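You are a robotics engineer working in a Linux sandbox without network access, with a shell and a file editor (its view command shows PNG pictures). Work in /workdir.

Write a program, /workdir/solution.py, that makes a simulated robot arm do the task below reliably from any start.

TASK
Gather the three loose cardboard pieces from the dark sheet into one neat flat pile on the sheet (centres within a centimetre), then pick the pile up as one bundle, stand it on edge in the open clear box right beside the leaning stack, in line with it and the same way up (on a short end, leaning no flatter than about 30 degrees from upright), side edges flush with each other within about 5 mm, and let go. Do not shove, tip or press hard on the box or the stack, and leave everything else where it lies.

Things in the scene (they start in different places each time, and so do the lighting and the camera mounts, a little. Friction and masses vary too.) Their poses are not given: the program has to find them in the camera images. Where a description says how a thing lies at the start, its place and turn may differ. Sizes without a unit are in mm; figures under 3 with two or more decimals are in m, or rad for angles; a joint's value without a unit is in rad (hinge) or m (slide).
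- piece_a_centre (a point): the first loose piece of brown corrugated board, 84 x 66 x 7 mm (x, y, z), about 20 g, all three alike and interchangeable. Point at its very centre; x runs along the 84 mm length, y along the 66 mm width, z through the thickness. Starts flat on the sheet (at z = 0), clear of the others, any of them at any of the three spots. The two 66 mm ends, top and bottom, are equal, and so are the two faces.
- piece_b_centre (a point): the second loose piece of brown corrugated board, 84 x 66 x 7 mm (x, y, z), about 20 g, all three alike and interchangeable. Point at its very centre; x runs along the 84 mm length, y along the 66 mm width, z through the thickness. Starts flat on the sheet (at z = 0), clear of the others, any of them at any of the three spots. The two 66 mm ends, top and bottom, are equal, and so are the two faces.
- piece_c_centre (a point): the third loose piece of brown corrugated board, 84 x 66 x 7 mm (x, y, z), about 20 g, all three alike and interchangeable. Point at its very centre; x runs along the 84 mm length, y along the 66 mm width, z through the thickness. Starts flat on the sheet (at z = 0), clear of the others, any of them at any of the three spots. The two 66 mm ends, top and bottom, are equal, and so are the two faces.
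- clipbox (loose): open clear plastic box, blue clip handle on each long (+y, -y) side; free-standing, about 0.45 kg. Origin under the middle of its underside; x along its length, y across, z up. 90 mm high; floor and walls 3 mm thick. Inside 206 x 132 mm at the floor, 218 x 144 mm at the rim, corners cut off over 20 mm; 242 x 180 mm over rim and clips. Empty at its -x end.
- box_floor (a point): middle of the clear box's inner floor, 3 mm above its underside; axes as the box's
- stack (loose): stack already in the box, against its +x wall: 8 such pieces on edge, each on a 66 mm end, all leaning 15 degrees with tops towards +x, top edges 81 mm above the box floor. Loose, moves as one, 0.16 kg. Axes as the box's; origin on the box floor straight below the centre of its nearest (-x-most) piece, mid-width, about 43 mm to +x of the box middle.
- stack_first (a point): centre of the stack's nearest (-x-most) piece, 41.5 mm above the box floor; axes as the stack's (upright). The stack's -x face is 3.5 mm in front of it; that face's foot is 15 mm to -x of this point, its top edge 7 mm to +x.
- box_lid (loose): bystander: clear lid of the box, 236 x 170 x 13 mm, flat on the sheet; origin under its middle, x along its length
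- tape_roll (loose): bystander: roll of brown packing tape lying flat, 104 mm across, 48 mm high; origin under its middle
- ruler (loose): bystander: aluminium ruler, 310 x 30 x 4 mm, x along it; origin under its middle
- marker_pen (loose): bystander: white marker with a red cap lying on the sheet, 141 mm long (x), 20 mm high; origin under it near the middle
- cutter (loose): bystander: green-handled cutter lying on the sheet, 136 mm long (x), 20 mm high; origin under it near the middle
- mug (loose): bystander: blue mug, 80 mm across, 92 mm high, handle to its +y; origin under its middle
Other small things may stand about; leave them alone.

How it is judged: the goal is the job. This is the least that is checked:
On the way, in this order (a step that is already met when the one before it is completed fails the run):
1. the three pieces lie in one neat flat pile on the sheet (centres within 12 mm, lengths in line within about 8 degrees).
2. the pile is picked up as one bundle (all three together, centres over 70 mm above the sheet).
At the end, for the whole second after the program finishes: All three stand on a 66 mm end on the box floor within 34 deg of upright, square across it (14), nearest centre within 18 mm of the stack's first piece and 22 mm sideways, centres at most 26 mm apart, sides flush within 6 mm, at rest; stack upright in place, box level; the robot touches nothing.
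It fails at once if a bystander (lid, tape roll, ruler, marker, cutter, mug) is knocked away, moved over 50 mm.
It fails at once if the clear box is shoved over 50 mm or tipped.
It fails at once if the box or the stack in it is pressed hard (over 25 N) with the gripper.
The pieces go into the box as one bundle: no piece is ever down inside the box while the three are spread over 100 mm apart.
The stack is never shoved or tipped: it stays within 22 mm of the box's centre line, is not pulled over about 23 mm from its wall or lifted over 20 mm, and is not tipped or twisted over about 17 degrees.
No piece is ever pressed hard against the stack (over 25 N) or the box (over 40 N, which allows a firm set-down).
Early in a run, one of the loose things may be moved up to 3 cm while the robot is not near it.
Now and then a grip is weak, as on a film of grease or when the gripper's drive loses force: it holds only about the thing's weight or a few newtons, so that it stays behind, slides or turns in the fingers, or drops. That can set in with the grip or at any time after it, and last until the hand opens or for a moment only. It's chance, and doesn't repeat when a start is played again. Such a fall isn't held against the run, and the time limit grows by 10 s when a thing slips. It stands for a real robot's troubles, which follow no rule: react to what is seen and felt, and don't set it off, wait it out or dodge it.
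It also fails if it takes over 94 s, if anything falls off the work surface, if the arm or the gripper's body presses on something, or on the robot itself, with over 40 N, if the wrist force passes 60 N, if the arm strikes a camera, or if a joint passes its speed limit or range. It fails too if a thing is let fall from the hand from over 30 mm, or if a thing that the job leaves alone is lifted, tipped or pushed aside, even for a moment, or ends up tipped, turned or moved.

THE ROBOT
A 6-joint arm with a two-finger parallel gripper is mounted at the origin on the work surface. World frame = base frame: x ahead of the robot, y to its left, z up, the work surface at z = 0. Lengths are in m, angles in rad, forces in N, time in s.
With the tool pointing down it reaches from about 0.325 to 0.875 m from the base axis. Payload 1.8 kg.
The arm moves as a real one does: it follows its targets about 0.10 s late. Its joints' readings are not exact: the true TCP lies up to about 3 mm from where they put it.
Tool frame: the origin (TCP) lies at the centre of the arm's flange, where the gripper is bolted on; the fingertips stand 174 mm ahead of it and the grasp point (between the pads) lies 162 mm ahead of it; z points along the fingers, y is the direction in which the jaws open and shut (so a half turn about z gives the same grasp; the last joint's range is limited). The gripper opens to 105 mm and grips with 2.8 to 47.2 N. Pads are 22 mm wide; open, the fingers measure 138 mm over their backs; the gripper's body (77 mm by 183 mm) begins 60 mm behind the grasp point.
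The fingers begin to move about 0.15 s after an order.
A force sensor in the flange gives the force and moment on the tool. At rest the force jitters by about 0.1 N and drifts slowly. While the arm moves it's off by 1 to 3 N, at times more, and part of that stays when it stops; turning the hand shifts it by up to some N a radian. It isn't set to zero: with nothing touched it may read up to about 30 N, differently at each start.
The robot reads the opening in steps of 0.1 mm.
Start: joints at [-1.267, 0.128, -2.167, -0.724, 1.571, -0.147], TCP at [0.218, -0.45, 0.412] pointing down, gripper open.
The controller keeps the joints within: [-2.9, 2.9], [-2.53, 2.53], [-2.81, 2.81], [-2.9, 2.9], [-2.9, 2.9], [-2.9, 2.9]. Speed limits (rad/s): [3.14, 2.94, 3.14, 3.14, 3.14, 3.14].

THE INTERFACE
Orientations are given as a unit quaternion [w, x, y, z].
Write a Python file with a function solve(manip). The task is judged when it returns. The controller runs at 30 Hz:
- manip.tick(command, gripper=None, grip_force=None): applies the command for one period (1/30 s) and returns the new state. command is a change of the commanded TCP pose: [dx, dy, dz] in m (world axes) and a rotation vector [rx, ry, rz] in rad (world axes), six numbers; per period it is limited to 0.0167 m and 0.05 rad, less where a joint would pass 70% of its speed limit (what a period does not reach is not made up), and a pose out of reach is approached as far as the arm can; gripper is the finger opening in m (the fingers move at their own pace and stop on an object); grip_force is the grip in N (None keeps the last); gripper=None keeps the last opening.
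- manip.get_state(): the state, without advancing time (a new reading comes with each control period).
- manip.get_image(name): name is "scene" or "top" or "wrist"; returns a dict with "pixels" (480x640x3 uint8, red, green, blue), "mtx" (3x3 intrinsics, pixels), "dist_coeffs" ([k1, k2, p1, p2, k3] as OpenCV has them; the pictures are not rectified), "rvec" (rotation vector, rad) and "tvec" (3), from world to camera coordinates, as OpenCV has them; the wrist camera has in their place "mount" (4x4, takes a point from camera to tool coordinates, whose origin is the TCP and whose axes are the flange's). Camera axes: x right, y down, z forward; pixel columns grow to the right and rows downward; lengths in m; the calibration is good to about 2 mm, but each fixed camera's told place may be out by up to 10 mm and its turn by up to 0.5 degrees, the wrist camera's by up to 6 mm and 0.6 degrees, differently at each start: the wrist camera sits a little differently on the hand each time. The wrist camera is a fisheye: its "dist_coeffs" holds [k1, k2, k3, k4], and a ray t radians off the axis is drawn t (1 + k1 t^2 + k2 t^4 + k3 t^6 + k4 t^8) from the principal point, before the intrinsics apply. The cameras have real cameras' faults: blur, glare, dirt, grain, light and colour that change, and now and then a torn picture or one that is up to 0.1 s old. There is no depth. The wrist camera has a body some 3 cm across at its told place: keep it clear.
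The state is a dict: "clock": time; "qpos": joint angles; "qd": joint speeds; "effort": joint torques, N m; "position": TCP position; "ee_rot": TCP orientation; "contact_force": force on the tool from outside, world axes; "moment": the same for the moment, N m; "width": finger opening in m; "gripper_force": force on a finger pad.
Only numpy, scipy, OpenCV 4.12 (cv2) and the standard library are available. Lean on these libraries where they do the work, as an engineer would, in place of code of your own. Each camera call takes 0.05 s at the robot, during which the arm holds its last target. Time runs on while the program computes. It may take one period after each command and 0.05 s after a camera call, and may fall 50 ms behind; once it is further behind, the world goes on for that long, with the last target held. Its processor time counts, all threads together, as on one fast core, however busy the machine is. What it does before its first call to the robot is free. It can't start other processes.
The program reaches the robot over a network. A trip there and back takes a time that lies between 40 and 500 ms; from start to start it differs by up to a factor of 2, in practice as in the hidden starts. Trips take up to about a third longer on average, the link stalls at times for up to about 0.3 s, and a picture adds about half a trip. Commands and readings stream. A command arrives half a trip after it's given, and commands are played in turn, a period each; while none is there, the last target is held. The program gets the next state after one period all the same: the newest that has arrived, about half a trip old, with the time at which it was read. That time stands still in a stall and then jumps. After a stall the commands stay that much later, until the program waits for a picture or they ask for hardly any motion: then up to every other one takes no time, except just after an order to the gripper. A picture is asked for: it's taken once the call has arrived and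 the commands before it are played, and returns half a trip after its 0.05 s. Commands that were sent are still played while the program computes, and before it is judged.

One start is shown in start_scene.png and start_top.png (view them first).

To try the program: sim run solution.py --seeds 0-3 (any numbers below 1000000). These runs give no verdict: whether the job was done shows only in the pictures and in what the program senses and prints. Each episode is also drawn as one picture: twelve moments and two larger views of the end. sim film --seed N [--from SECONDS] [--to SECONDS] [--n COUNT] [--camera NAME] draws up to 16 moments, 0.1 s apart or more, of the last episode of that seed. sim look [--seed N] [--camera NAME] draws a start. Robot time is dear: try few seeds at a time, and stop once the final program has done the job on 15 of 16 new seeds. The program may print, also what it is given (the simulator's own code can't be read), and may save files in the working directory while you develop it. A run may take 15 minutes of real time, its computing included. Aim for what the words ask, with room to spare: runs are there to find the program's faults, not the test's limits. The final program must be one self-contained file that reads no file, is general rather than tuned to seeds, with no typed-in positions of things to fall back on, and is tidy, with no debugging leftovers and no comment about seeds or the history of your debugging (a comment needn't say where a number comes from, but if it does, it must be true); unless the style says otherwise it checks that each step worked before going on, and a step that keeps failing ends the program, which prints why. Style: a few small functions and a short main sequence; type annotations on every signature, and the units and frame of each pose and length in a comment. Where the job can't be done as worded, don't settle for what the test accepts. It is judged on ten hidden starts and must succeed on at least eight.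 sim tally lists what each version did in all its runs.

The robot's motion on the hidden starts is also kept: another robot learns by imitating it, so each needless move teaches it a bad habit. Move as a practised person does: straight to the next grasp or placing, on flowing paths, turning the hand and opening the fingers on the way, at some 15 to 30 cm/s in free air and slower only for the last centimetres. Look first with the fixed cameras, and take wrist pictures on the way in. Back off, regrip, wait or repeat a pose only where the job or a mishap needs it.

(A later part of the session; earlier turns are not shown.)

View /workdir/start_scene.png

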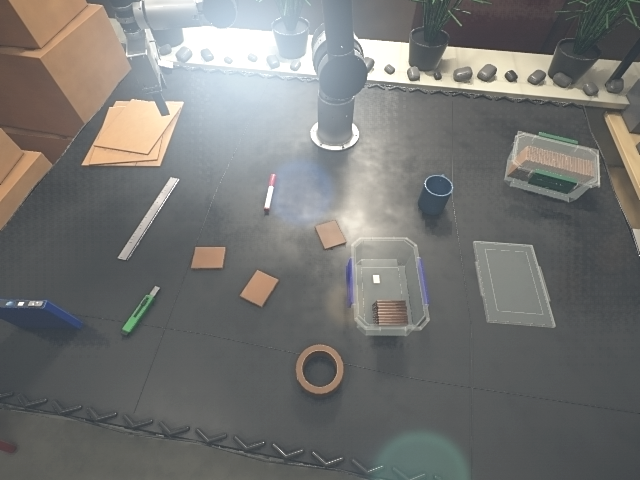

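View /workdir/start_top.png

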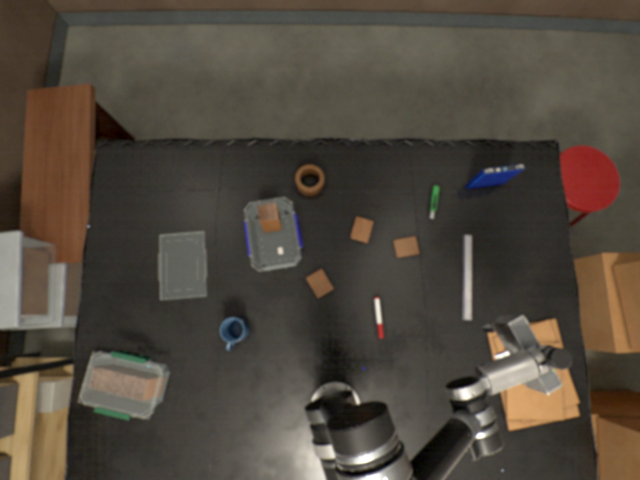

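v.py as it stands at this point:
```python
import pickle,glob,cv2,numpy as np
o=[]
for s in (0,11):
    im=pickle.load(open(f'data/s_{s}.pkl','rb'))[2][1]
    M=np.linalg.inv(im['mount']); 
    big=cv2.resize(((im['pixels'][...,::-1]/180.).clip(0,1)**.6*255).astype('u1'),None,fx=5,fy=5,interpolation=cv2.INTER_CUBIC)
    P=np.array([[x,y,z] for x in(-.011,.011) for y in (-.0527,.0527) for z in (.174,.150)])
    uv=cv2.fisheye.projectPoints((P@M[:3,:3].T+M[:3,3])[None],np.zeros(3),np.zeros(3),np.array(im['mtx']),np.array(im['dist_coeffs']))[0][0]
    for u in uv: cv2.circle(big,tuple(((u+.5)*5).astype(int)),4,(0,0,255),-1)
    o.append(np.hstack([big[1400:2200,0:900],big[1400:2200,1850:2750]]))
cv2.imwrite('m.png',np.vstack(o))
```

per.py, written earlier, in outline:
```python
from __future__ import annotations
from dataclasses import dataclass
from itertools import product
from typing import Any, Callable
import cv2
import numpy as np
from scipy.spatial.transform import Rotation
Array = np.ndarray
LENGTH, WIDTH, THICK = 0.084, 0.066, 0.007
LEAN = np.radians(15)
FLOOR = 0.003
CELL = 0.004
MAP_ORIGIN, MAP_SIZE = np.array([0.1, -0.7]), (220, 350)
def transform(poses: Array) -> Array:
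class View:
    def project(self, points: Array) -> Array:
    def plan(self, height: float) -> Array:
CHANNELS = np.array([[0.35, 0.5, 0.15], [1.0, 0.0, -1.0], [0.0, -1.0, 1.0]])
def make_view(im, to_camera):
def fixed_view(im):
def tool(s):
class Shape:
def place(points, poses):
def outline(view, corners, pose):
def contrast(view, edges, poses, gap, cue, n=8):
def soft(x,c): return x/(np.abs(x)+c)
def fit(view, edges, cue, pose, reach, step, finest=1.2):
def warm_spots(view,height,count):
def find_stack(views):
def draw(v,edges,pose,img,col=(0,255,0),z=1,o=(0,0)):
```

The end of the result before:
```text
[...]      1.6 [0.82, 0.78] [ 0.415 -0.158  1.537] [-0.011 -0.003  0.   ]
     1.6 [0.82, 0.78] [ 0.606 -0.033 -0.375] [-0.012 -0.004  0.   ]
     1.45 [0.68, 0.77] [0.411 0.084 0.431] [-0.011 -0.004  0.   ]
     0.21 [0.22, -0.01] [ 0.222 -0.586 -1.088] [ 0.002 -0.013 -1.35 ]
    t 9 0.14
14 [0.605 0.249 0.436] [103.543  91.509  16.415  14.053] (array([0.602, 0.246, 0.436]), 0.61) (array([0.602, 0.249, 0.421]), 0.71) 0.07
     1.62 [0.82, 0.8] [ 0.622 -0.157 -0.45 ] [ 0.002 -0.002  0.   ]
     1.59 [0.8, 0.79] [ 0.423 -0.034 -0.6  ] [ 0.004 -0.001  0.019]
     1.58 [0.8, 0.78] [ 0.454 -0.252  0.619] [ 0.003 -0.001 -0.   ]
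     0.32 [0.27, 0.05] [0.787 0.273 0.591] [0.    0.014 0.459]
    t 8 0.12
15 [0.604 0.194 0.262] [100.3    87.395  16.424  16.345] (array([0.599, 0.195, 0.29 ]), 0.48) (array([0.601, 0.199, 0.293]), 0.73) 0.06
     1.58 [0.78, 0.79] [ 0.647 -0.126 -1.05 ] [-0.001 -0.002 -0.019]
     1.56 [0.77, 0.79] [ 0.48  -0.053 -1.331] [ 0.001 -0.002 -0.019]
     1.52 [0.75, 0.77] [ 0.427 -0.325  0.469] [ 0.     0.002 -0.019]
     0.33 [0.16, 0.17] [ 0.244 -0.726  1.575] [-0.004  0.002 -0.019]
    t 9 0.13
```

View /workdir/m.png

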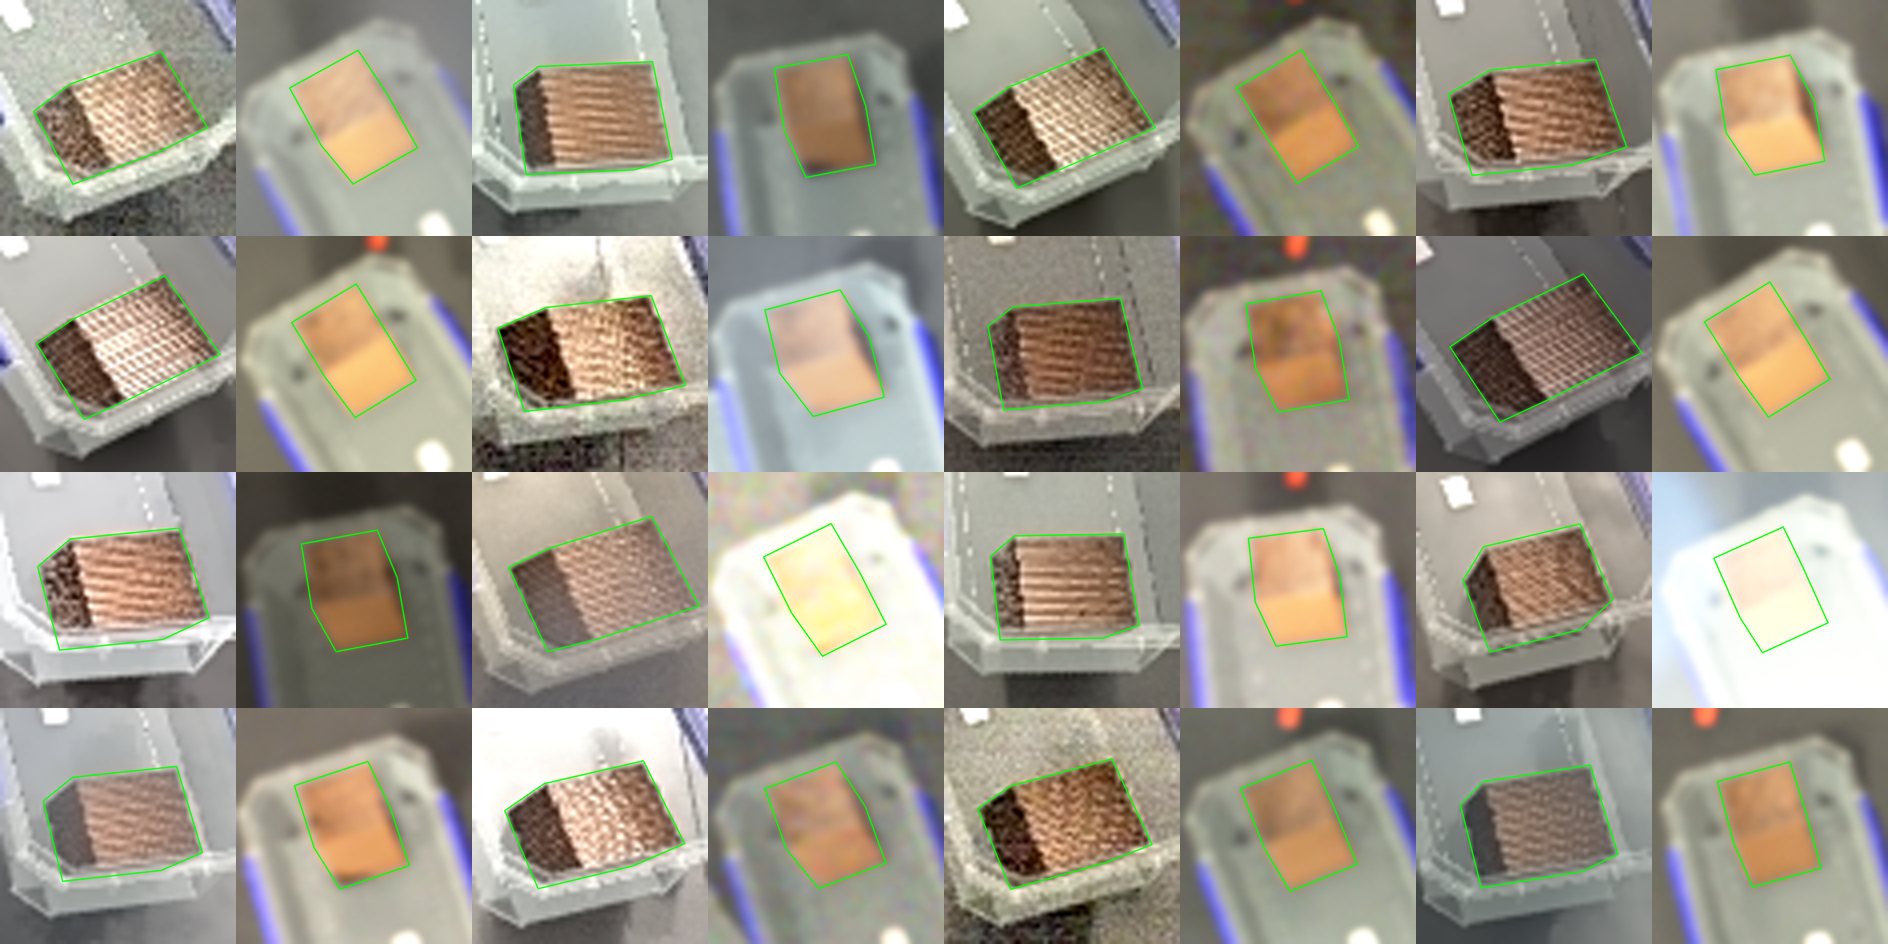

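```bash
cd /workdir; cat per.py > probe2.py; cat >> probe2.py <<'E'
import pickle,time
from scipy.interpolate import BSpline
FLANGE=np.array([[1,0,0,0],[0,-1,0,0],[0,0,-1,.162],[0,0,0,1.]])
class Arm:
    def __init__(s,m):
        s.m=m; s.state=m.get_state(); s.target=tool(s.state); H=s.target@np.linalg.inv(FLANGE)
        s.pose=np.r_[H[:3,3],np.arctan2(H[1,0],H[0,0]),0]; s.log=[]; s.ims=[]; s.g=None; s.f=None
    def step(s,pose):
        T=transform(pose)@FLANGE
        s.state=s.m.tick(np.r_[T[:3,3]-s.target[:3,3],Rotation.from_matrix(T[:3,:3]@s.target[:3,:3].T).as_rotvec()],s.g,s.f)
        s.target=T;s.pose=np.array(pose,float); s.log.append((s.pose,s.state))
    def wait(s,t):
        for _ in range(round(t*30)): s.step(s.pose)
    def go(s,p,v=.25):
        p0=s.pose.copy(); d=np.array(p)-p0; T=max(.4,1.5*np.linalg.norm(d*[1,1,1,.2,.2])/v); n=int(T*30)
        for i in range(1,n+1): s.step(p0+d*(1-np.cos(np.pi*i/n))/2)
    def shot(s,tag):
        s.wait(.3); im=s.m.get_image('wrist'); st=s.m.get_state(); s.ims.append((tag,im,st)); return im,st
    def touch(s,v=.012,lim=.012):
        z0=s.pose[2]; F=[]
        while s.pose[2]>z0-lim:
            s.step(s.pose-[0,0,v/30,0,0]); F.append(s.state['contact_force'][2])
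            if len(F)>4 and F[-1]-np.mean(F[:4])>4: break
        z=(tool(s.state)@np.linalg.inv(FLANGE))[2,3]; zc=s.pose[2]
        for _ in range(8): s.step(s.pose); F.append(s.state['contact_force'][2])
        print('touch',round(z,4),round(zc,4),np.round((tool(s.state)@np.linalg.inv(FLANGE))[2,3],4),np.round(np.array(F)-F[0],1).tolist()); return z
def solve(m):
    a=Arm(m); a.shot('start')
    P=np.array([[0.470,-0.061,.007,0.056,0],[0.652,-0.134,.007,-1.031,0],[0.458,-0.279,.007,-1.425,0]])
    a.g=.105
    for p in ([.48,-.2,.2,-1.2,0],[.47,-.06,.08,-1.6,0],[.47,-.06,.08,1.5,0],[.52,-.15,.22,.6,0],[.47,-.06,.06,0,0]):
        a.go(p); im,st=a.shot('cal')
    def see(p):
        im,st=a.shot('see'); v=make_view(im,np.linalg.inv(tool(st)@np.array(im['mount'])))
        q,sc,sd=fit(v,outline(v,PIECE,p),piece_cue,p,[.015,.015,0,.1,0],.003); print('see',q.round(4),sd.round(2)); return q
    base=see(P[0]); a.f=30
    for k,i in enumerate((1,2)):
        a.g=.086; a.go(np.r_[P[i][:2],.07,P[i][3],0]); q=see(P[i]); a.go(np.r_[q[:2],.018,q[3],0]); z=a.touch()
        a.go(np.r_[q[:2],z+.0012,q[3],0]); a.g=.05; a.wait(.6); print('grip',a.state['width'],a.state['gripper_force']); a.shot('held')
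        a.go(a.pose+[0,0,.04,0,0]); a.go(np.r_[base[:2],.06,base[3],0]); a.go(np.r_[base[:2],z+.0025+.007*(k+1),base[3],0]); a.wait(.2); a.g=.086; a.wait(.5); a.go(a.pose+[0,0,.05,0,0]); see(base+[0,0,.007*(k+1),0,0])
    u=np.array([np.cos(base[3]),np.sin(base[3])]); g=base[:2]+.017*u; al=np.radians(50)
    a.go(np.r_[g,.06,base[3],al]); a.shot('tilt'); a.go(np.r_[g,.023,base[3],al]); z=a.touch(); a.go(np.r_[g,z+.001,base[3],al]); a.shot('pre'); a.g=.05; a.f=40; a.wait(.6); print('grip',a.state['width'],a.state['gripper_force']); a.shot('held')
    a.go(a.pose+[0,0,.05,0,0]); a.shot('lift')
    S=np.array([.556,.26]); y=.33; u=np.array([np.cos(y),np.sin(y)]); tb=al-np.radians(75)
    a.go(np.r_[g,.18,y,tb]); a.shot('up'); a.go(np.r_[S-.06*u,.17,y,tb]); a.shot('box'); a.go(np.r_[S-.04*u,.12,y,tb]); a.shot('box'); a.go(np.r_[S-.025*u,.068,y,tb]); a.shot('box'); a.touch()
    a.shot('down'); a.g=.084; a.wait(.8); a.shot('rel'); a.go(a.pose+[-.02*u[0],-.02*u[1],.1,0,0]); a.shot('end')
    pickle.dump((a.log,a.ims),open('data/p2.pkl','wb'))
E
sim run probe2.py --seeds 12
cat > v.py <<'E'
import pickle,glob,cv2,numpy as np
log,ims=pickle.load(open('data/p2.pkl','rb'))
P=[cv2.putText(i[1]['pixels'][...,::-1].copy(),i[0],(5,20),0,.7,(0,0,255),2) for i in ims[-12:]]
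cv2.imwrite('m.png',np.vstack([np.hstack(P[i:i+3]) for i in range(0,12,3)]))
E
python v.py
```

View /workdir/m.png

```text
seed 12: ran (47.84 s)
  peaks (forces smoothed over 0.04 s; joint_speed as a share of its limit): {'wrist_N': 44.12, 'joint_speed': 0.7}
  printed:
    see [ 0.4676 -0.0638  0.007   0.0466  0.    ] [0.55 0.63 0.5  0.62]
    see [ 0.6513 -0.136   0.007  -1.038   0.    ] [0.66 0.49 0.65 0.54]
    touch 0.0121 0.0088 0.0119 [0.0, -0.7, -0.5, 0.1, 0.3, 0.9, 1.0, 0.9, 0.8, 1.2, 0.9, 0.6, 0.6, 0.7, 0.7, 0.8, 0.6, 1.0, 1.2, 1.3, 1.0, 1.1, 10.8, 23.2, 33.0, 32.1, 32.3, 32.6, 32.6, 32.4, 32.2]
    grip 0.065564 30.264806347313424
    see [ 0.4641 -0.0639  0.014   0.0466  0.    ] [0.71 0.65 0.67 0.63]
    see [ 0.4779 -0.2747  0.007  -1.425   0.    ] [0.58 0.56 0.55 0.5 ]
    touch 0.0131 0.016 0.0155 [0.0, -1.0, -1.6, -1.7, 7.0, -0.3, -0.6, 0.5, 0.1, -0.1, -0.5, -0.4, -0.1]
    grip 0.050171999999999994 7.023540898717329
    see [ 0.4662 -0.0647  0.021   0.0466  0.    ] [0.74 0.63 0.69 0.66]
    touch 0.0153 0.0134 0.0149 [0.0, -0.4, -1.2, -0.5, -1.2, -0.4, 0.5, 0.5, 0.6, 0.7, -0.1, 0.2, -0.3, 0.2, 0.1, -0.1, -0.2, 0.4, 0.5, 0.3, 0.2, 0.4, 1.6, 7.9, 14.0, 18.0, 19.2, 19.9, 20.4, 20.2, 20.5, 20.2]
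    grip 0.06571199999999999 39.763581169906956
    touch 0.0648 0.0596 0.0644 [0.0, -0.4, -0.1, -0.0, -0.3, -0.9, -0.1, -0.3, 0.2, 0.2, -0.0, 0.2, 0.0, 0.0, 0.4, 0.1, 0.1, -0.3, 0.8, 3.3, 4.3, 6.7, 8.6, 9.3, 10.8, 10.6, 10.6, 10.6, 10.5]
seed 12 drawn, picture: /workdir/pics/film_18_12.png
1 run
```

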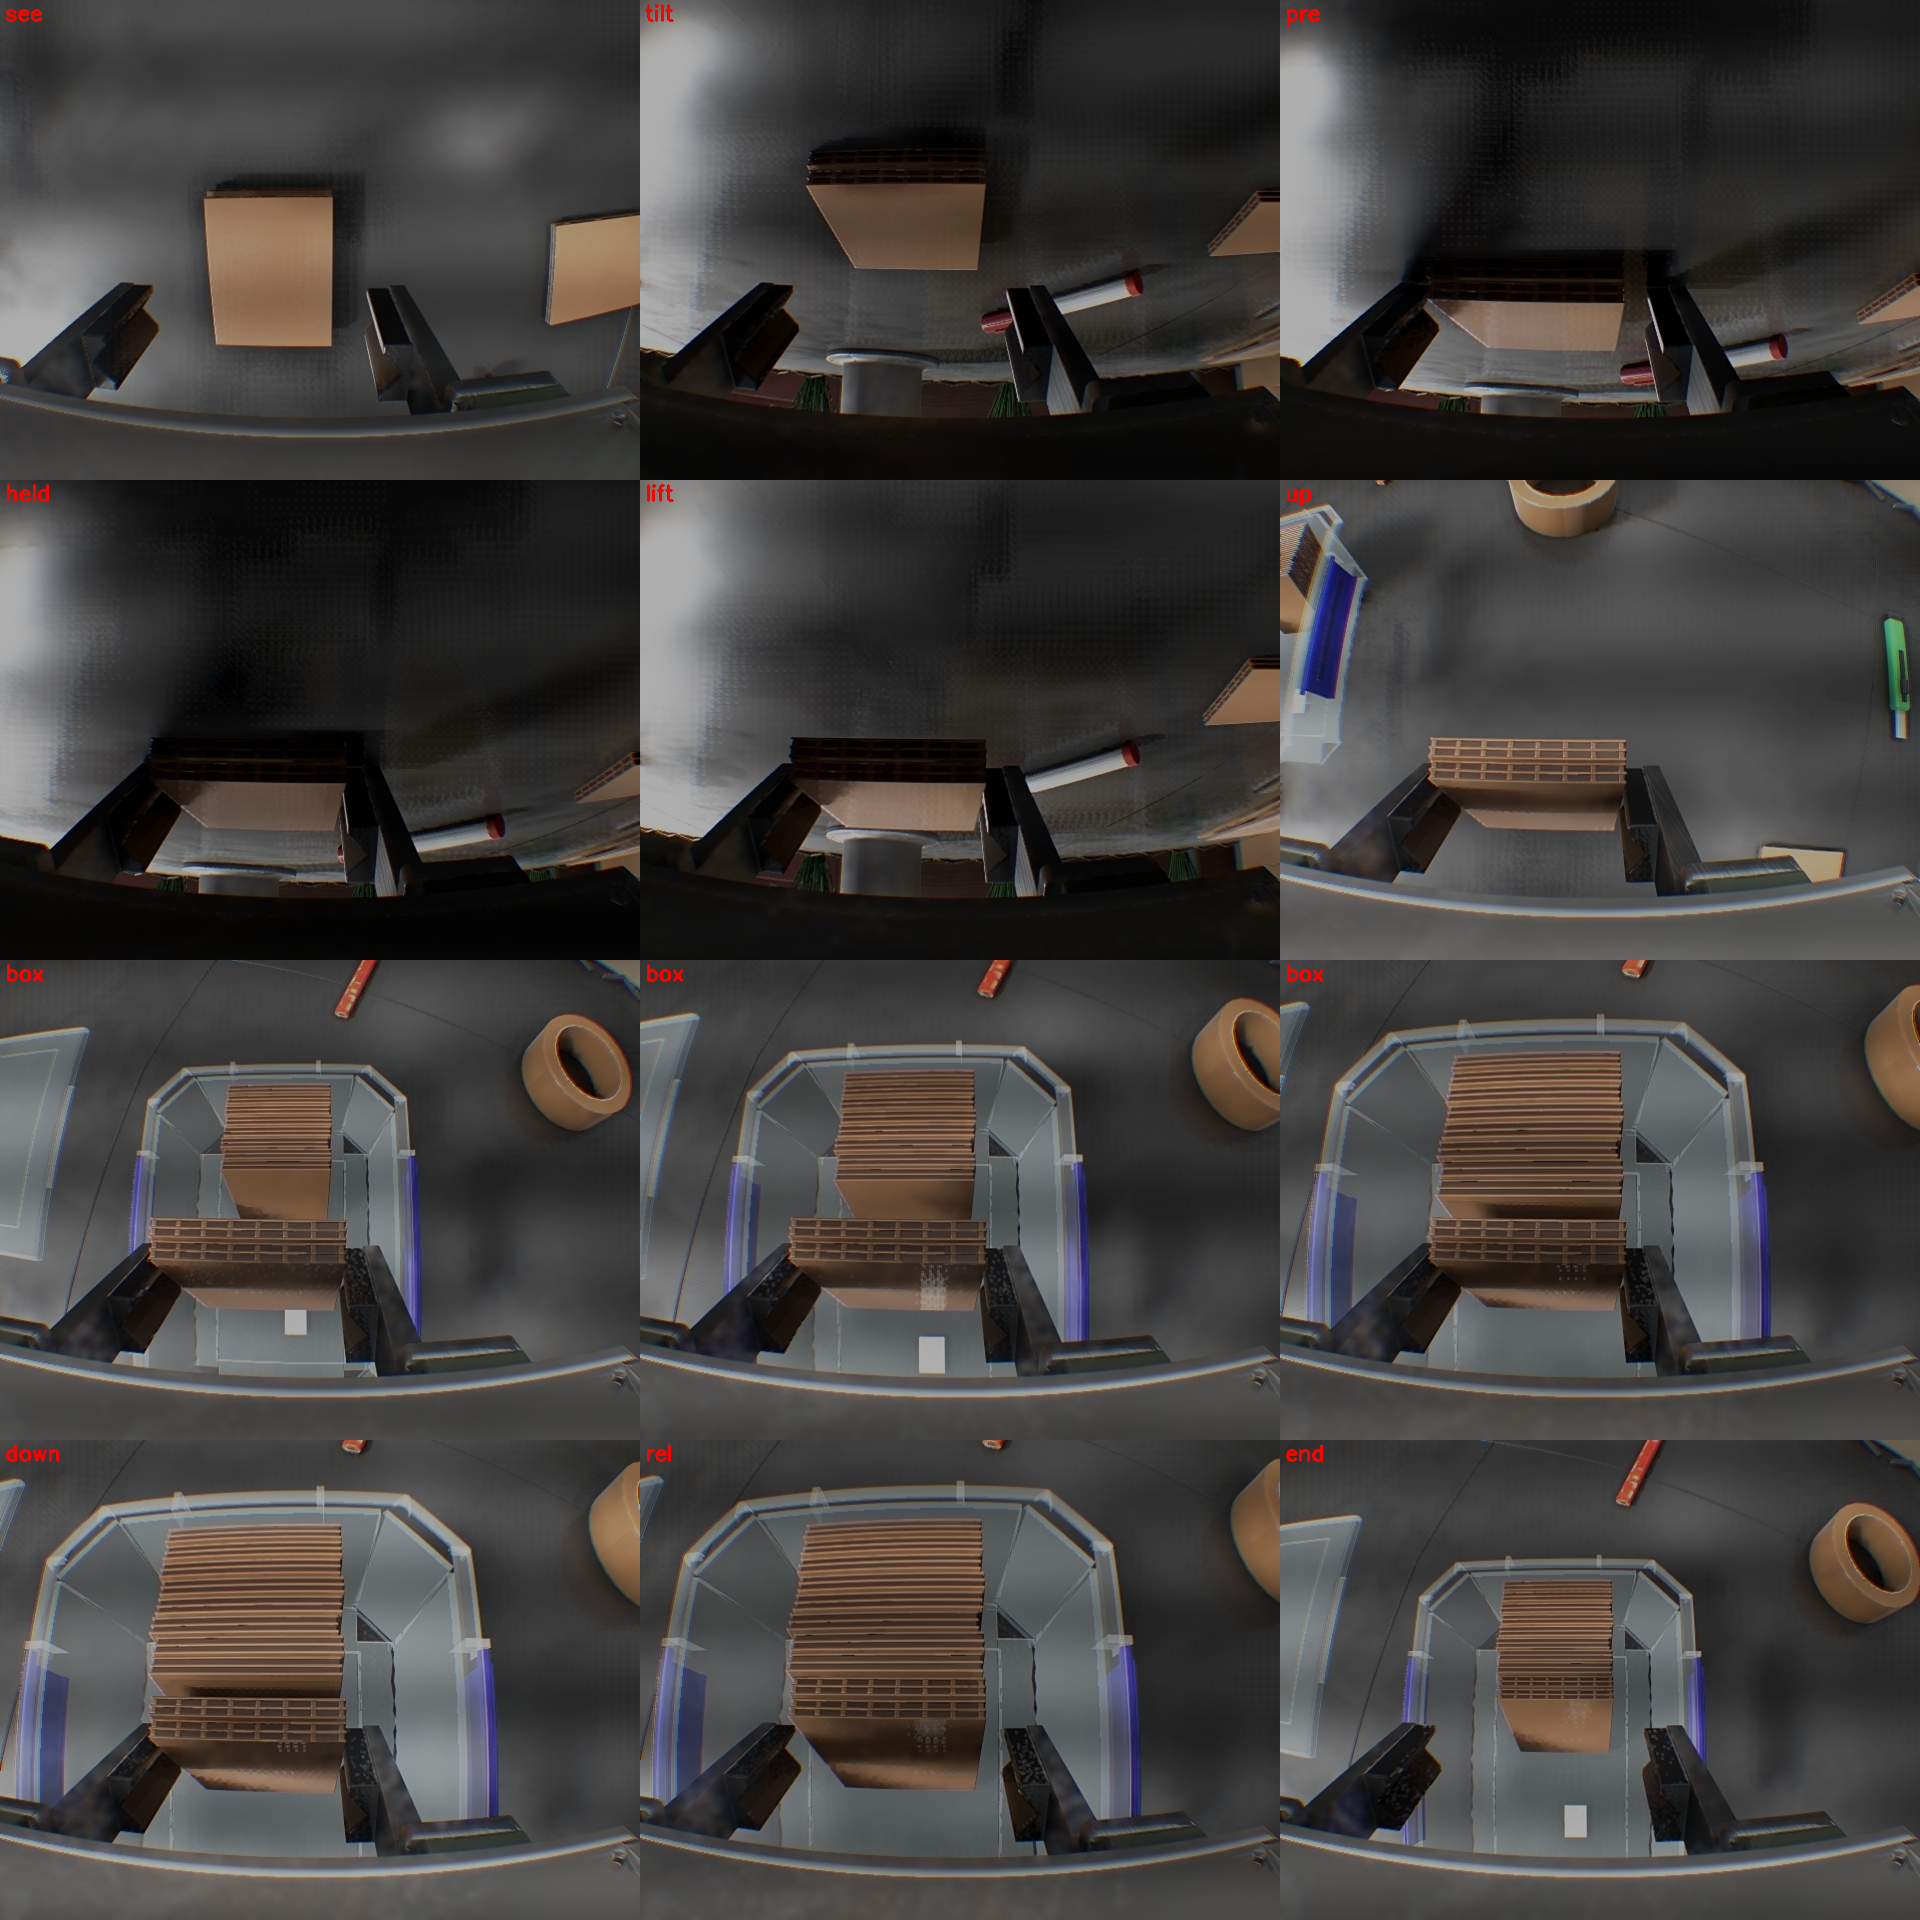

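```bash
cd /workdir; cat > v.py <<'E'
import pickle,glob,cv2,numpy as np
from per import *
log,ims=pickle.load(open('data/p2.pkl','rb'))
P=[cv2.putText(i[1]['pixels'][...,::-1].copy(),i[0]+' %.1f'%i[2]['clock'],(5,20),0,.7,(0,0,255),2) for i in ims[:12]]
cv2.imwrite('m.png',np.vstack([np.hstack(P[i:i+3]) for i in range(0,12,3)]))
FLANGE=np.array([[1,0,0,0],[0,-1,0,0],[0,0,-1,.162],[0,0,0,1.]])
np.set_printoptions(precision=2,suppress=True,linewidth=170)
for tag,im,st in ims:
    p=[l for l in log if l[1]['clock']<st['clock']][-1][0]
    E=np.linalg.inv(transform(p))@tool(st)@np.linalg.inv(FLANGE)
    print(tag,st['clock'],E[:3,3]*1e3,np.degrees(Rotation.from_matrix(E[:3,:3]).as_rotvec()),st['qpos'])
F=np.array([l[1]['contact_force'] for l in log]);F-=F[0]
for l,f in zip(log,F):
    if 24<l[1]['clock']<27.5: print(l[1]['clock'],l[0][:3]*1e3,(tool(l[1])@np.linalg.inv(FLANGE))[:3,3]*1e3,f,round(l[1]['width'],4),round(l[1]['gripper_force'],1))
print([(l[1]['clock'],np.abs(l[1]['qd']).argmax()) for l in log if np.abs(l[1]['qd']).max()>2.0])
E
python v.py
```

View /workdir/m.png

```text
start 0.4 [ 0.51 -0.08  0.51] [-0.   -0.02 -0.  ] [-1.27  0.13 -2.17 -0.73  1.57 -0.15]
cal 2.9833 [ 0.39 -0.09  1.2 ] [-0.   -0.15  0.01] [-0.54  0.28 -2.18 -0.89  1.57  0.66]
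cal 4.6 [0.62 0.35 0.37] [-0.05 -0.13  0.  ] [-0.28  0.6  -2.41 -1.43  1.57  1.32]
cal 8.7167 [ 0.22 -0.57  1.43] [-0.14 -0.07  0.03] [-0.28  0.59 -2.41 -1.43  1.57 -1.78]
cal 10.6333 [0.42 0.46 1.2 ] [-0.02 -0.15  0.05] [-0.42  0.28 -2.09 -0.8   1.57 -1.02]
cal 12.3917 [ 1.14 -1.01  1.8 ] [-0.02 -0.24 -0.08] [-0.28  0.67 -2.41 -1.51  1.57 -0.28]
see 12.8 [ 0.69 -0.31  1.42] [-0.03 -0.19 -0.  ] [-0.28  0.67 -2.41 -1.51  1.57 -0.28]
see 14.9333 [-0.61  0.25  0.38] [-0.06 -0.11  0.09] [-0.31  0.82 -1.77 -1.01  1.57  0.72]
held 17.7833 [1.27 0.35 1.29] [ 0.03 -0.21 -0.03] [-0.32  0.94 -1.75 -1.13  1.57  0.72]
see 21.8417 [ 2.08 -0.71  2.45] [-0.11 -0.42  0.01] [-0.29  0.63 -2.41 -1.48  1.57 -0.34]
see 24.425 [-0.05 -0.1   0.64] [-0.03 -0.07  0.03] [-0.68  0.67 -2.21 -1.31  1.57  0.74]
held 26.675 [3.16 2.56 4.92] [ 0.5  -0.64 -0.  ] [-0.65  0.85 -2.14 -1.43  1.57  0.77]
see 31.1833 [ 2.53 -0.84  3.02] [-0.14 -0.51  0.01] [-0.29  0.59 -2.41 -1.45  1.57 -0.34]
tilt 32.775 [ 0.32  0.11 -2.68] [ 0.07 -0.52  0.08] [-0.2   0.75 -1.58  0.09  1.38 -0.16]
pre 35.0583 [ 0.94 -0.41 -1.04] [-0.06 -0.8  -0.19] [-0.2   0.83 -1.59 -0.01  1.38 -0.16]
held 36.075 [ 0.83 -1.63 -1.03] [-0.37 -0.76 -0.17] [-0.2   0.83 -1.59 -0.01  1.38 -0.16]
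lift 36.8917 [ 0.03 -0.09 -1.92] [-0.03 -0.64 -0.02] [-0.2   0.74 -1.58  0.1   1.38 -0.16]
up 39.0417 [2.92 0.72 3.18] [-0.06 -0.9   0.17] [-0.4   0.52 -2.57 -1.86  1.87 -0.68]
box 41.2583 [1.02 0.03 2.35] [-0.02 -0.77 -0.03] [ 0.31  0.66 -2.37 -1.91  1.58 -0.01]
box 42.0833 [-0.19  0.55  0.88] [ 0.   -0.52  0.02] [ 0.32  0.84 -2.29 -2.01  1.58 -0.01]
box 42.9 [1.81 0.44 2.99] [ 0.   -0.86 -0.  ] [ 0.32  1.01 -2.2  -2.09  1.58 -0.01]
down 44.275 [3.12 0.3  3.87] [-0.04 -1.16 -0.  ] [ 0.32  1.03 -2.19 -2.11  1.58 -0.01]
rel 45.5 [1.57 0.29 2.32] [-0.04 -0.82 -0.  ] [ 0.32  1.04 -2.19 -2.1   1.58 -0.01]
end 46.525 [1.44 0.57 2.07] [-0.04 -0.78 -0.  ] [ 0.32  0.71 -2.32 -1.91  1.58 -0.01]
24.0083 [ 458. -279.   70.] [ 456.55 -272.83   68.8 ] [-0.44  0.5  -0.01] 0.086 0.0
24.0417 [ 458. -279.   70.] [ 456.86 -274.33   69.14] [-0.55  1.1   0.32] 0.086 0.0
24.075 [ 458. -279.   70.] [ 457.12 -275.54   69.44] [-0.26  1.31 -0.07] 0.086 0.0
24.1083 [ 458. -279.   70.] [ 457.32 -276.44   69.69] [-0.65  0.95 -0.21] 0.086 0.0
24.1333 [ 458. -279.   70.] [ 457.38 -277.     69.85] [-0.8   1.4   0.03] 0.086 0.0
24.175 [ 458. -279.   70.] [ 457.46 -277.64   70.06] [-0.55  1.35  0.04] 0.086 0.0
24.2 [ 458. -279.   70.] [ 457.53 -277.88   70.16] [-0.64  1.26  0.01] 0.086 0.0
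24.2417 [ 458. -279.   70.] [ 457.62 -278.18   70.28] [-1.01  1.33  0.14] 0.086 0.0
24.2667 [ 458. -279.   70.] [ 457.67 -278.33   70.34] [-0.74  0.95  0.17] 0.086 0.0
24.3083 [ 458. -279.   70.] [ 457.74 -278.53   70.44] [-0.9   1.26  0.33] 0.086 0.0
24.4583 [ 458.34 -278.93   69.11] [ 457.92 -279.06   70.68] [-0.55  0.94  0.14] 0.086 0.0
24.4917 [ 459.33 -278.71   66.52] [ 457.94 -279.14   70.71] [-0.39  0.7  -0.22] 0.086 0.0
24.525 [ 460.91 -278.37   62.38] [ 458.   -279.21   70.75] [-0.76  1.07  0.32] 0.086 0.0
24.5583 [ 462.97 -277.92   57.  ] [ 458.12 -279.32   70.47] [-0.68  1.18  0.51] 0.086 0.0
24.5833 [ 465.37 -277.4    50.73] [ 458.24 -279.42   69.72] [-0.05  1.28  1.52] 0.086 0.0
24.625 [ 467.94 -276.84   44.  ] [ 458.79 -279.88   67.21] [-0.64  1.36  1.43] 0.086 0.0
24.6583 [ 470.51 -276.29   37.27] [ 460.01 -280.88   64.34] [-0.46  1.37  1.59] 0.086 0.0
24.6917 [ 472.91 -275.77   31.  ] [ 461.6  -281.95   60.17] [-0.24 -0.57  2.51] 0.086 0.0
24.725 [ 474.96 -275.32   25.62] [ 463.45 -282.47   54.55] [-0.46  0.12  1.99] 0.086 0.0
24.7583 [ 476.54 -274.98   21.48] [ 465.35 -282.37   47.77] [-0.18  0.6   0.99] 0.086 0.0
24.7833 [ 477.54 -274.76   18.89] [ 466.7  -281.97   42.22] [-0.7   1.66  1.11] 0.086 0.0
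24.825 [ 477.88 -274.69   18.  ] [ 468.6  -280.9    32.82] [-0.76  0.63 -0.1 ] 0.086 0.0
24.8583 [ 477.88 -274.69   17.6 ] [ 469.7  -279.85   25.84] [-0.57  1.6   0.11] 0.086 0.0
24.8917 [ 477.88 -274.69   17.2 ] [ 470.36 -278.8    19.94] [-0.32  1.68 -0.88] 0.086 0.0
24.925 [ 477.88 -274.69   16.8 ] [ 470.71 -277.9    15.65] [-0.15  1.34 -1.44] 0.086 0.0
24.9583 [ 477.88 -274.69   16.4 ] [ 471.18 -277.29   13.33] [-0.4   1.46 -1.63] 0.086 0.0
24.9917 [ 477.88 -274.69   16.  ] [ 471.74 -277.41   13.06] [-8.46  2.24  7.11] 0.086 3.8
25.025 [ 477.88 -274.69   16.  ] [ 472.66 -277.41   13.54] [-1.41  0.86 -0.15] 0.086 0.0
25.0583 [ 477.88 -274.69   16.  ] [ 473.6  -277.51   14.12] [-1.44  0.92 -0.5 ] 0.086 0.0
25.0917 [ 477.88 -274.69   16.  ] [ 474.43 -277.52   14.67] [-1.2   0.37  0.58] 0.086 0.0
25.125 [ 477.88 -274.69   16.  ] [ 475.04 -277.37   15.02] [-0.88  0.87  0.17] 0.086 0.0
25.1583 [ 477.88 -274.69   16.  ] [ 475.49 -277.1    15.24] [-0.89  1.13  0.  ] 0.086 0.0
25.1917 [ 477.88 -274.69   16.  ] [ 475.82 -276.78   15.37] [-0.9   0.94 -0.39] 0.086 0.0
25.225 [ 477.88 -274.69   16.  ] [ 476.1  -276.49   15.46] [-1.27  0.6  -0.25] 0.086 0.0
25.2583 [ 477.88 -274.69   16.  ] [ 476.35 -276.22   15.54] [-1.05  0.53 -0.03] 0.086 0.0
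25.2917 [ 477.88 -274.69   15.97] [ 476.56 -276.     15.61] [-0.91  0.26 -0.27] 0.086 0.0
25.3167 [ 477.88 -274.69   15.88] [ 476.7  -275.85   15.65] [-1.04  0.18 -0.25] 0.086 0.0
25.3583 [ 477.88 -274.69   15.75] [ 476.89 -275.65   15.72] [-1.12  0.24 -0.51] 0.086 0.0
25.3917 [ 477.88 -274.69   15.57] [ 477.02 -275.53   15.77] [-0.75  0.24 -0.52] 0.086 0.0
25.425 [ 477.88 -274.69   15.36] [ 477.13 -275.45   15.83] [-1.    0.43 -0.77] 0.086 0.0
25.4583 [ 477.88 -274.69   15.13] [ 477.25 -275.4    15.91] [-0.8  -0.06 -0.45] 0.086 0.0
25.4917 [ 477.88 -274.69   14.91] [ 477.37 -275.39   16.  ] [-1.09  0.11 -0.29] 0.086 0.0
25.525 [ 477.88 -274.69   14.7 ] [ 477.48 -275.4    16.11] [-1.13  0.57 -0.23] 0.086 0.0
25.5583 [ 477.88 -274.69   14.52] [ 477.6  -275.43   16.23] [-1.11  0.72 -0.  ] 0.086 0.0
25.5833 [ 477.88 -274.69   14.38] [ 477.69 -275.46   16.32] [-0.91  0.9  -0.13] 0.086 0.0
25.625 [ 477.88 -274.69   14.29] [ 477.82 -275.52   16.47] [-0.56  0.86 -0.09] 0.086 0.0
25.6583 [ 477.88 -274.69   14.26] [ 477.92 -275.57   16.57] [-0.89  1.03  0.24] 0.086 0.0
25.6917 [ 477.88 -274.69   14.26] [ 477.99 -275.62   16.67] [-0.99  1.26 -0.09] 0.086 0.0
25.7167 [ 477.88 -274.69   14.26] [ 478.05 -275.63   16.72] [-1.05  0.93 -0.02] 0.086 0.0
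25.7583 [ 477.88 -274.69   14.26] [ 478.2  -275.55   16.78] [-1.07  0.66 -0.18] 0.086 0.0
25.7917 [ 477.88 -274.69   14.26] [ 478.22 -275.56   16.81] [-1.14  1.3   0.09] 0.086 0.0
25.825 [ 477.88 -274.69   14.26] [ 478.23 -275.57   16.83] [-1.23  0.73 -0.21] 0.086 0.0
25.8583 [ 477.88 -274.69   14.26] [ 478.24 -275.58   16.84] [-1.03  1.08 -0.1 ] 0.0857 0.0
25.8917 [ 477.88 -274.69   14.26] [ 478.43 -275.73   16.95] [-1.33  1.15 -0.28] 0.0829 0.0
25.925 [ 477.88 -274.69   14.26] [ 478.68 -275.92   17.11] [-0.96  1.25 -0.17] 0.0783 0.0
25.9583 [ 477.88 -274.69   14.26] [ 478.83 -276.03   17.2 ] [-0.95  1.11 -0.21] 0.0728 0.0
25.9917 [ 477.88 -274.69   14.26] [ 478.86 -276.07   17.22] [-1.38  0.4  -0.45] 0.0669 0.0
26.025 [ 477.88 -274.69   14.26] [ 479.09 -276.11   17.43] [-0.92  3.    9.  ] 0.0622 8.2
26.0583 [ 477.88 -274.69   14.26] [ 480.5  -276.96   18.85] [ 2.04  4.46 20.  ] 0.0561 12.6
26.0917 [ 477.88 -274.69   14.26] [ 480.86 -277.44   19.19] [-2.72  0.65 12.24] 0.053 6.1
26.125 [ 477.88 -274.69   14.26] [ 480.83 -277.47   19.18] [-4.3  -0.12 14.39] 0.0515 7.3
26.15 [ 477.88 -274.69   14.26] [ 480.87 -277.44   19.19] [-3.04  0.49 13.96] 0.0509 7.0
26.1917 [ 477.88 -274.69   14.26] [ 480.87 -277.44   19.19] [-3.03  0.23 13.74] 0.0505 6.9
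26.225 [ 477.88 -274.69   14.26] [ 480.87 -277.45   19.19] [-3.26  0.12 13.88] 0.0502 7.0
26.2583 [ 477.88 -274.69   14.26] [ 480.86 -277.45   19.19] [-3.42  0.1  13.86] 0.0502 7.0
26.2917 [ 477.88 -274.69   14.26] [ 480.86 -277.45   19.19] [-3.33  0.31 14.12] 0.05 7.1
26.325 [ 477.88 -274.69   14.26] [ 480.85 -277.45   19.18] [-3.73 -0.03 14.45] 0.05 7.1
26.3583 [ 477.88 -274.69   14.26] [ 480.85 -277.45   19.18] [-3.63  0.02 14.3 ] 0.05 7.2
26.3917 [ 477.88 -274.69   14.26] [ 480.87 -277.45   19.19] [-3.04  0.19 13.82] 0.05 6.9
26.425 [ 477.88 -274.69   14.26] [ 480.87 -277.45   19.19] [-3.16  0.02 13.8 ] 0.05 7.0
26.4583 [ 477.88 -274.69   14.26] [ 480.86 -277.45   19.19] [-3.27  0.06 13.75] 0.05 7.0
26.4917 [ 477.88 -274.69   14.26] [ 480.86 -277.45   19.19] [-3.56  0.32 14.02] 0.05 7.0
26.5167 [ 477.88 -274.69   14.26] [ 480.86 -277.45   19.19] [-3.37  0.25 13.61] 0.05 7.0
26.55 [ 477.88 -274.69   14.26] [ 480.87 -277.45   19.19] [-3.55  0.1  14.13] 0.05 7.0
26.7083 [ 477.88 -274.69   14.95] [ 480.86 -277.45   19.19] [-3.33 -0.07 13.53] 0.05 7.0
26.7417 [ 477.88 -274.69   16.94] [ 480.86 -277.45   19.19] [-3.19  0.13 13.94] 0.05 7.0
26.775 [ 477.88 -274.69   20.12] [ 480.86 -277.45   19.19] [-3.54  0.4  14.08] 0.05 7.0
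26.8083 [ 477.88 -274.69   24.26] [ 480.86 -277.45   19.19] [-3.26  0.22 13.97] 0.05 7.0
26.8417 [ 477.88 -274.69   29.09] [ 480.86 -277.44   19.23] [-2.52 -0.97 10.59] 0.05 5.3
26.875 [ 477.88 -274.69   34.26] [ 480.67 -277.14   19.41] [0.44 0.29 1.37] 0.05 0.6
26.9083 [ 477.88 -274.69   39.44] [ 480.04 -276.67   19.96] [-0.38  0.07 -0.92] 0.05 0.0
26.9417 [ 477.88 -274.69   44.26] [ 479.83 -276.52   22.09] [-0.27  0.96 -1.4 ] 0.05 0.0
26.975 [ 477.88 -274.69   48.41] [ 480.26 -276.84   26.04] [-0.42  0.25 -1.63] 0.05 0.0
27.0083 [ 477.88 -274.69   51.59] [ 480.77 -277.23   31.14] [ 0.46  0.55 -0.98] 0.05 0.0
27.0417 [ 477.88 -274.69   53.58] [ 481.29 -277.63   36.83] [0.77 0.38 0.36] 0.05 0.0
27.075 [ 477.88 -274.69   54.26] [ 481.87 -278.08   42.67] [-0.75  0.81 -0.31] 0.05 0.0
27.1083 [ 477.87 -274.56   54.27] [ 482.52 -278.57   48.17] [-0.43  1.17  0.01] 0.05 0.0
27.1417 [ 477.85 -274.2    54.28] [ 483.05 -278.97   52.79] [0.09 0.5  1.25] 0.05 0.0
27.1667 [ 477.82 -273.58   54.29] [ 483.17 -279.06   55.35] [-0.19  0.93  1.24] 0.05 0.0
27.2083 [ 477.78 -272.72   54.32] [ 482.85 -278.82   57.77] [-0.12  0.55  0.78] 0.05 0.0
27.2417 [ 477.73 -271.62   54.35] [ 482.18 -278.31   58.21] [-0.23  0.12  0.54] 0.05 0.0
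27.275 [ 477.66 -270.29   54.38] [ 481.36 -277.35   57.69] [ 0.33  0.63 -0.22] 0.05 0.0
27.3083 [ 477.58 -268.71   54.43] [ 480.48 -276.05   56.78] [-0.05  0.36 -0.41] 0.05 0.0
27.3417 [ 477.49 -266.9    54.48] [ 479.76 -274.63   56.03] [0.31 0.33 0.19] 0.05 0.0
27.375 [ 477.39 -264.87   54.53] [ 479.09 -273.01   55.25] [-0.3   0.02  0.26] 0.05 0.0
27.4083 [ 477.28 -262.61   54.59] [ 478.4  -271.16   54.42] [-0.25  0.4   0.42] 0.05 0.0
27.4417 [ 477.16 -260.13   54.66] [ 477.69 -269.07   53.52] [-0.49  0.13  0.27] 0.05 0.0
27.475 [ 477.03 -257.45   54.73] [ 476.94 -266.74   52.61] [-0.5   0.67 -0.09] 0.05 0.0
[(31.6167, np.int64(3)), (31.65, np.int64(3)), (31.6833, np.int64(3)), (31.7167, np.int64(3)), (31.75, np.int64(3)), (31.7833, np.int64(3)), (31.8167, np.int64(3)), (31.85, np.int64(3)), (31.8833, np.int64(3)), (31.9167, np.int64(3)), (31.95, np.int64(3))]
```

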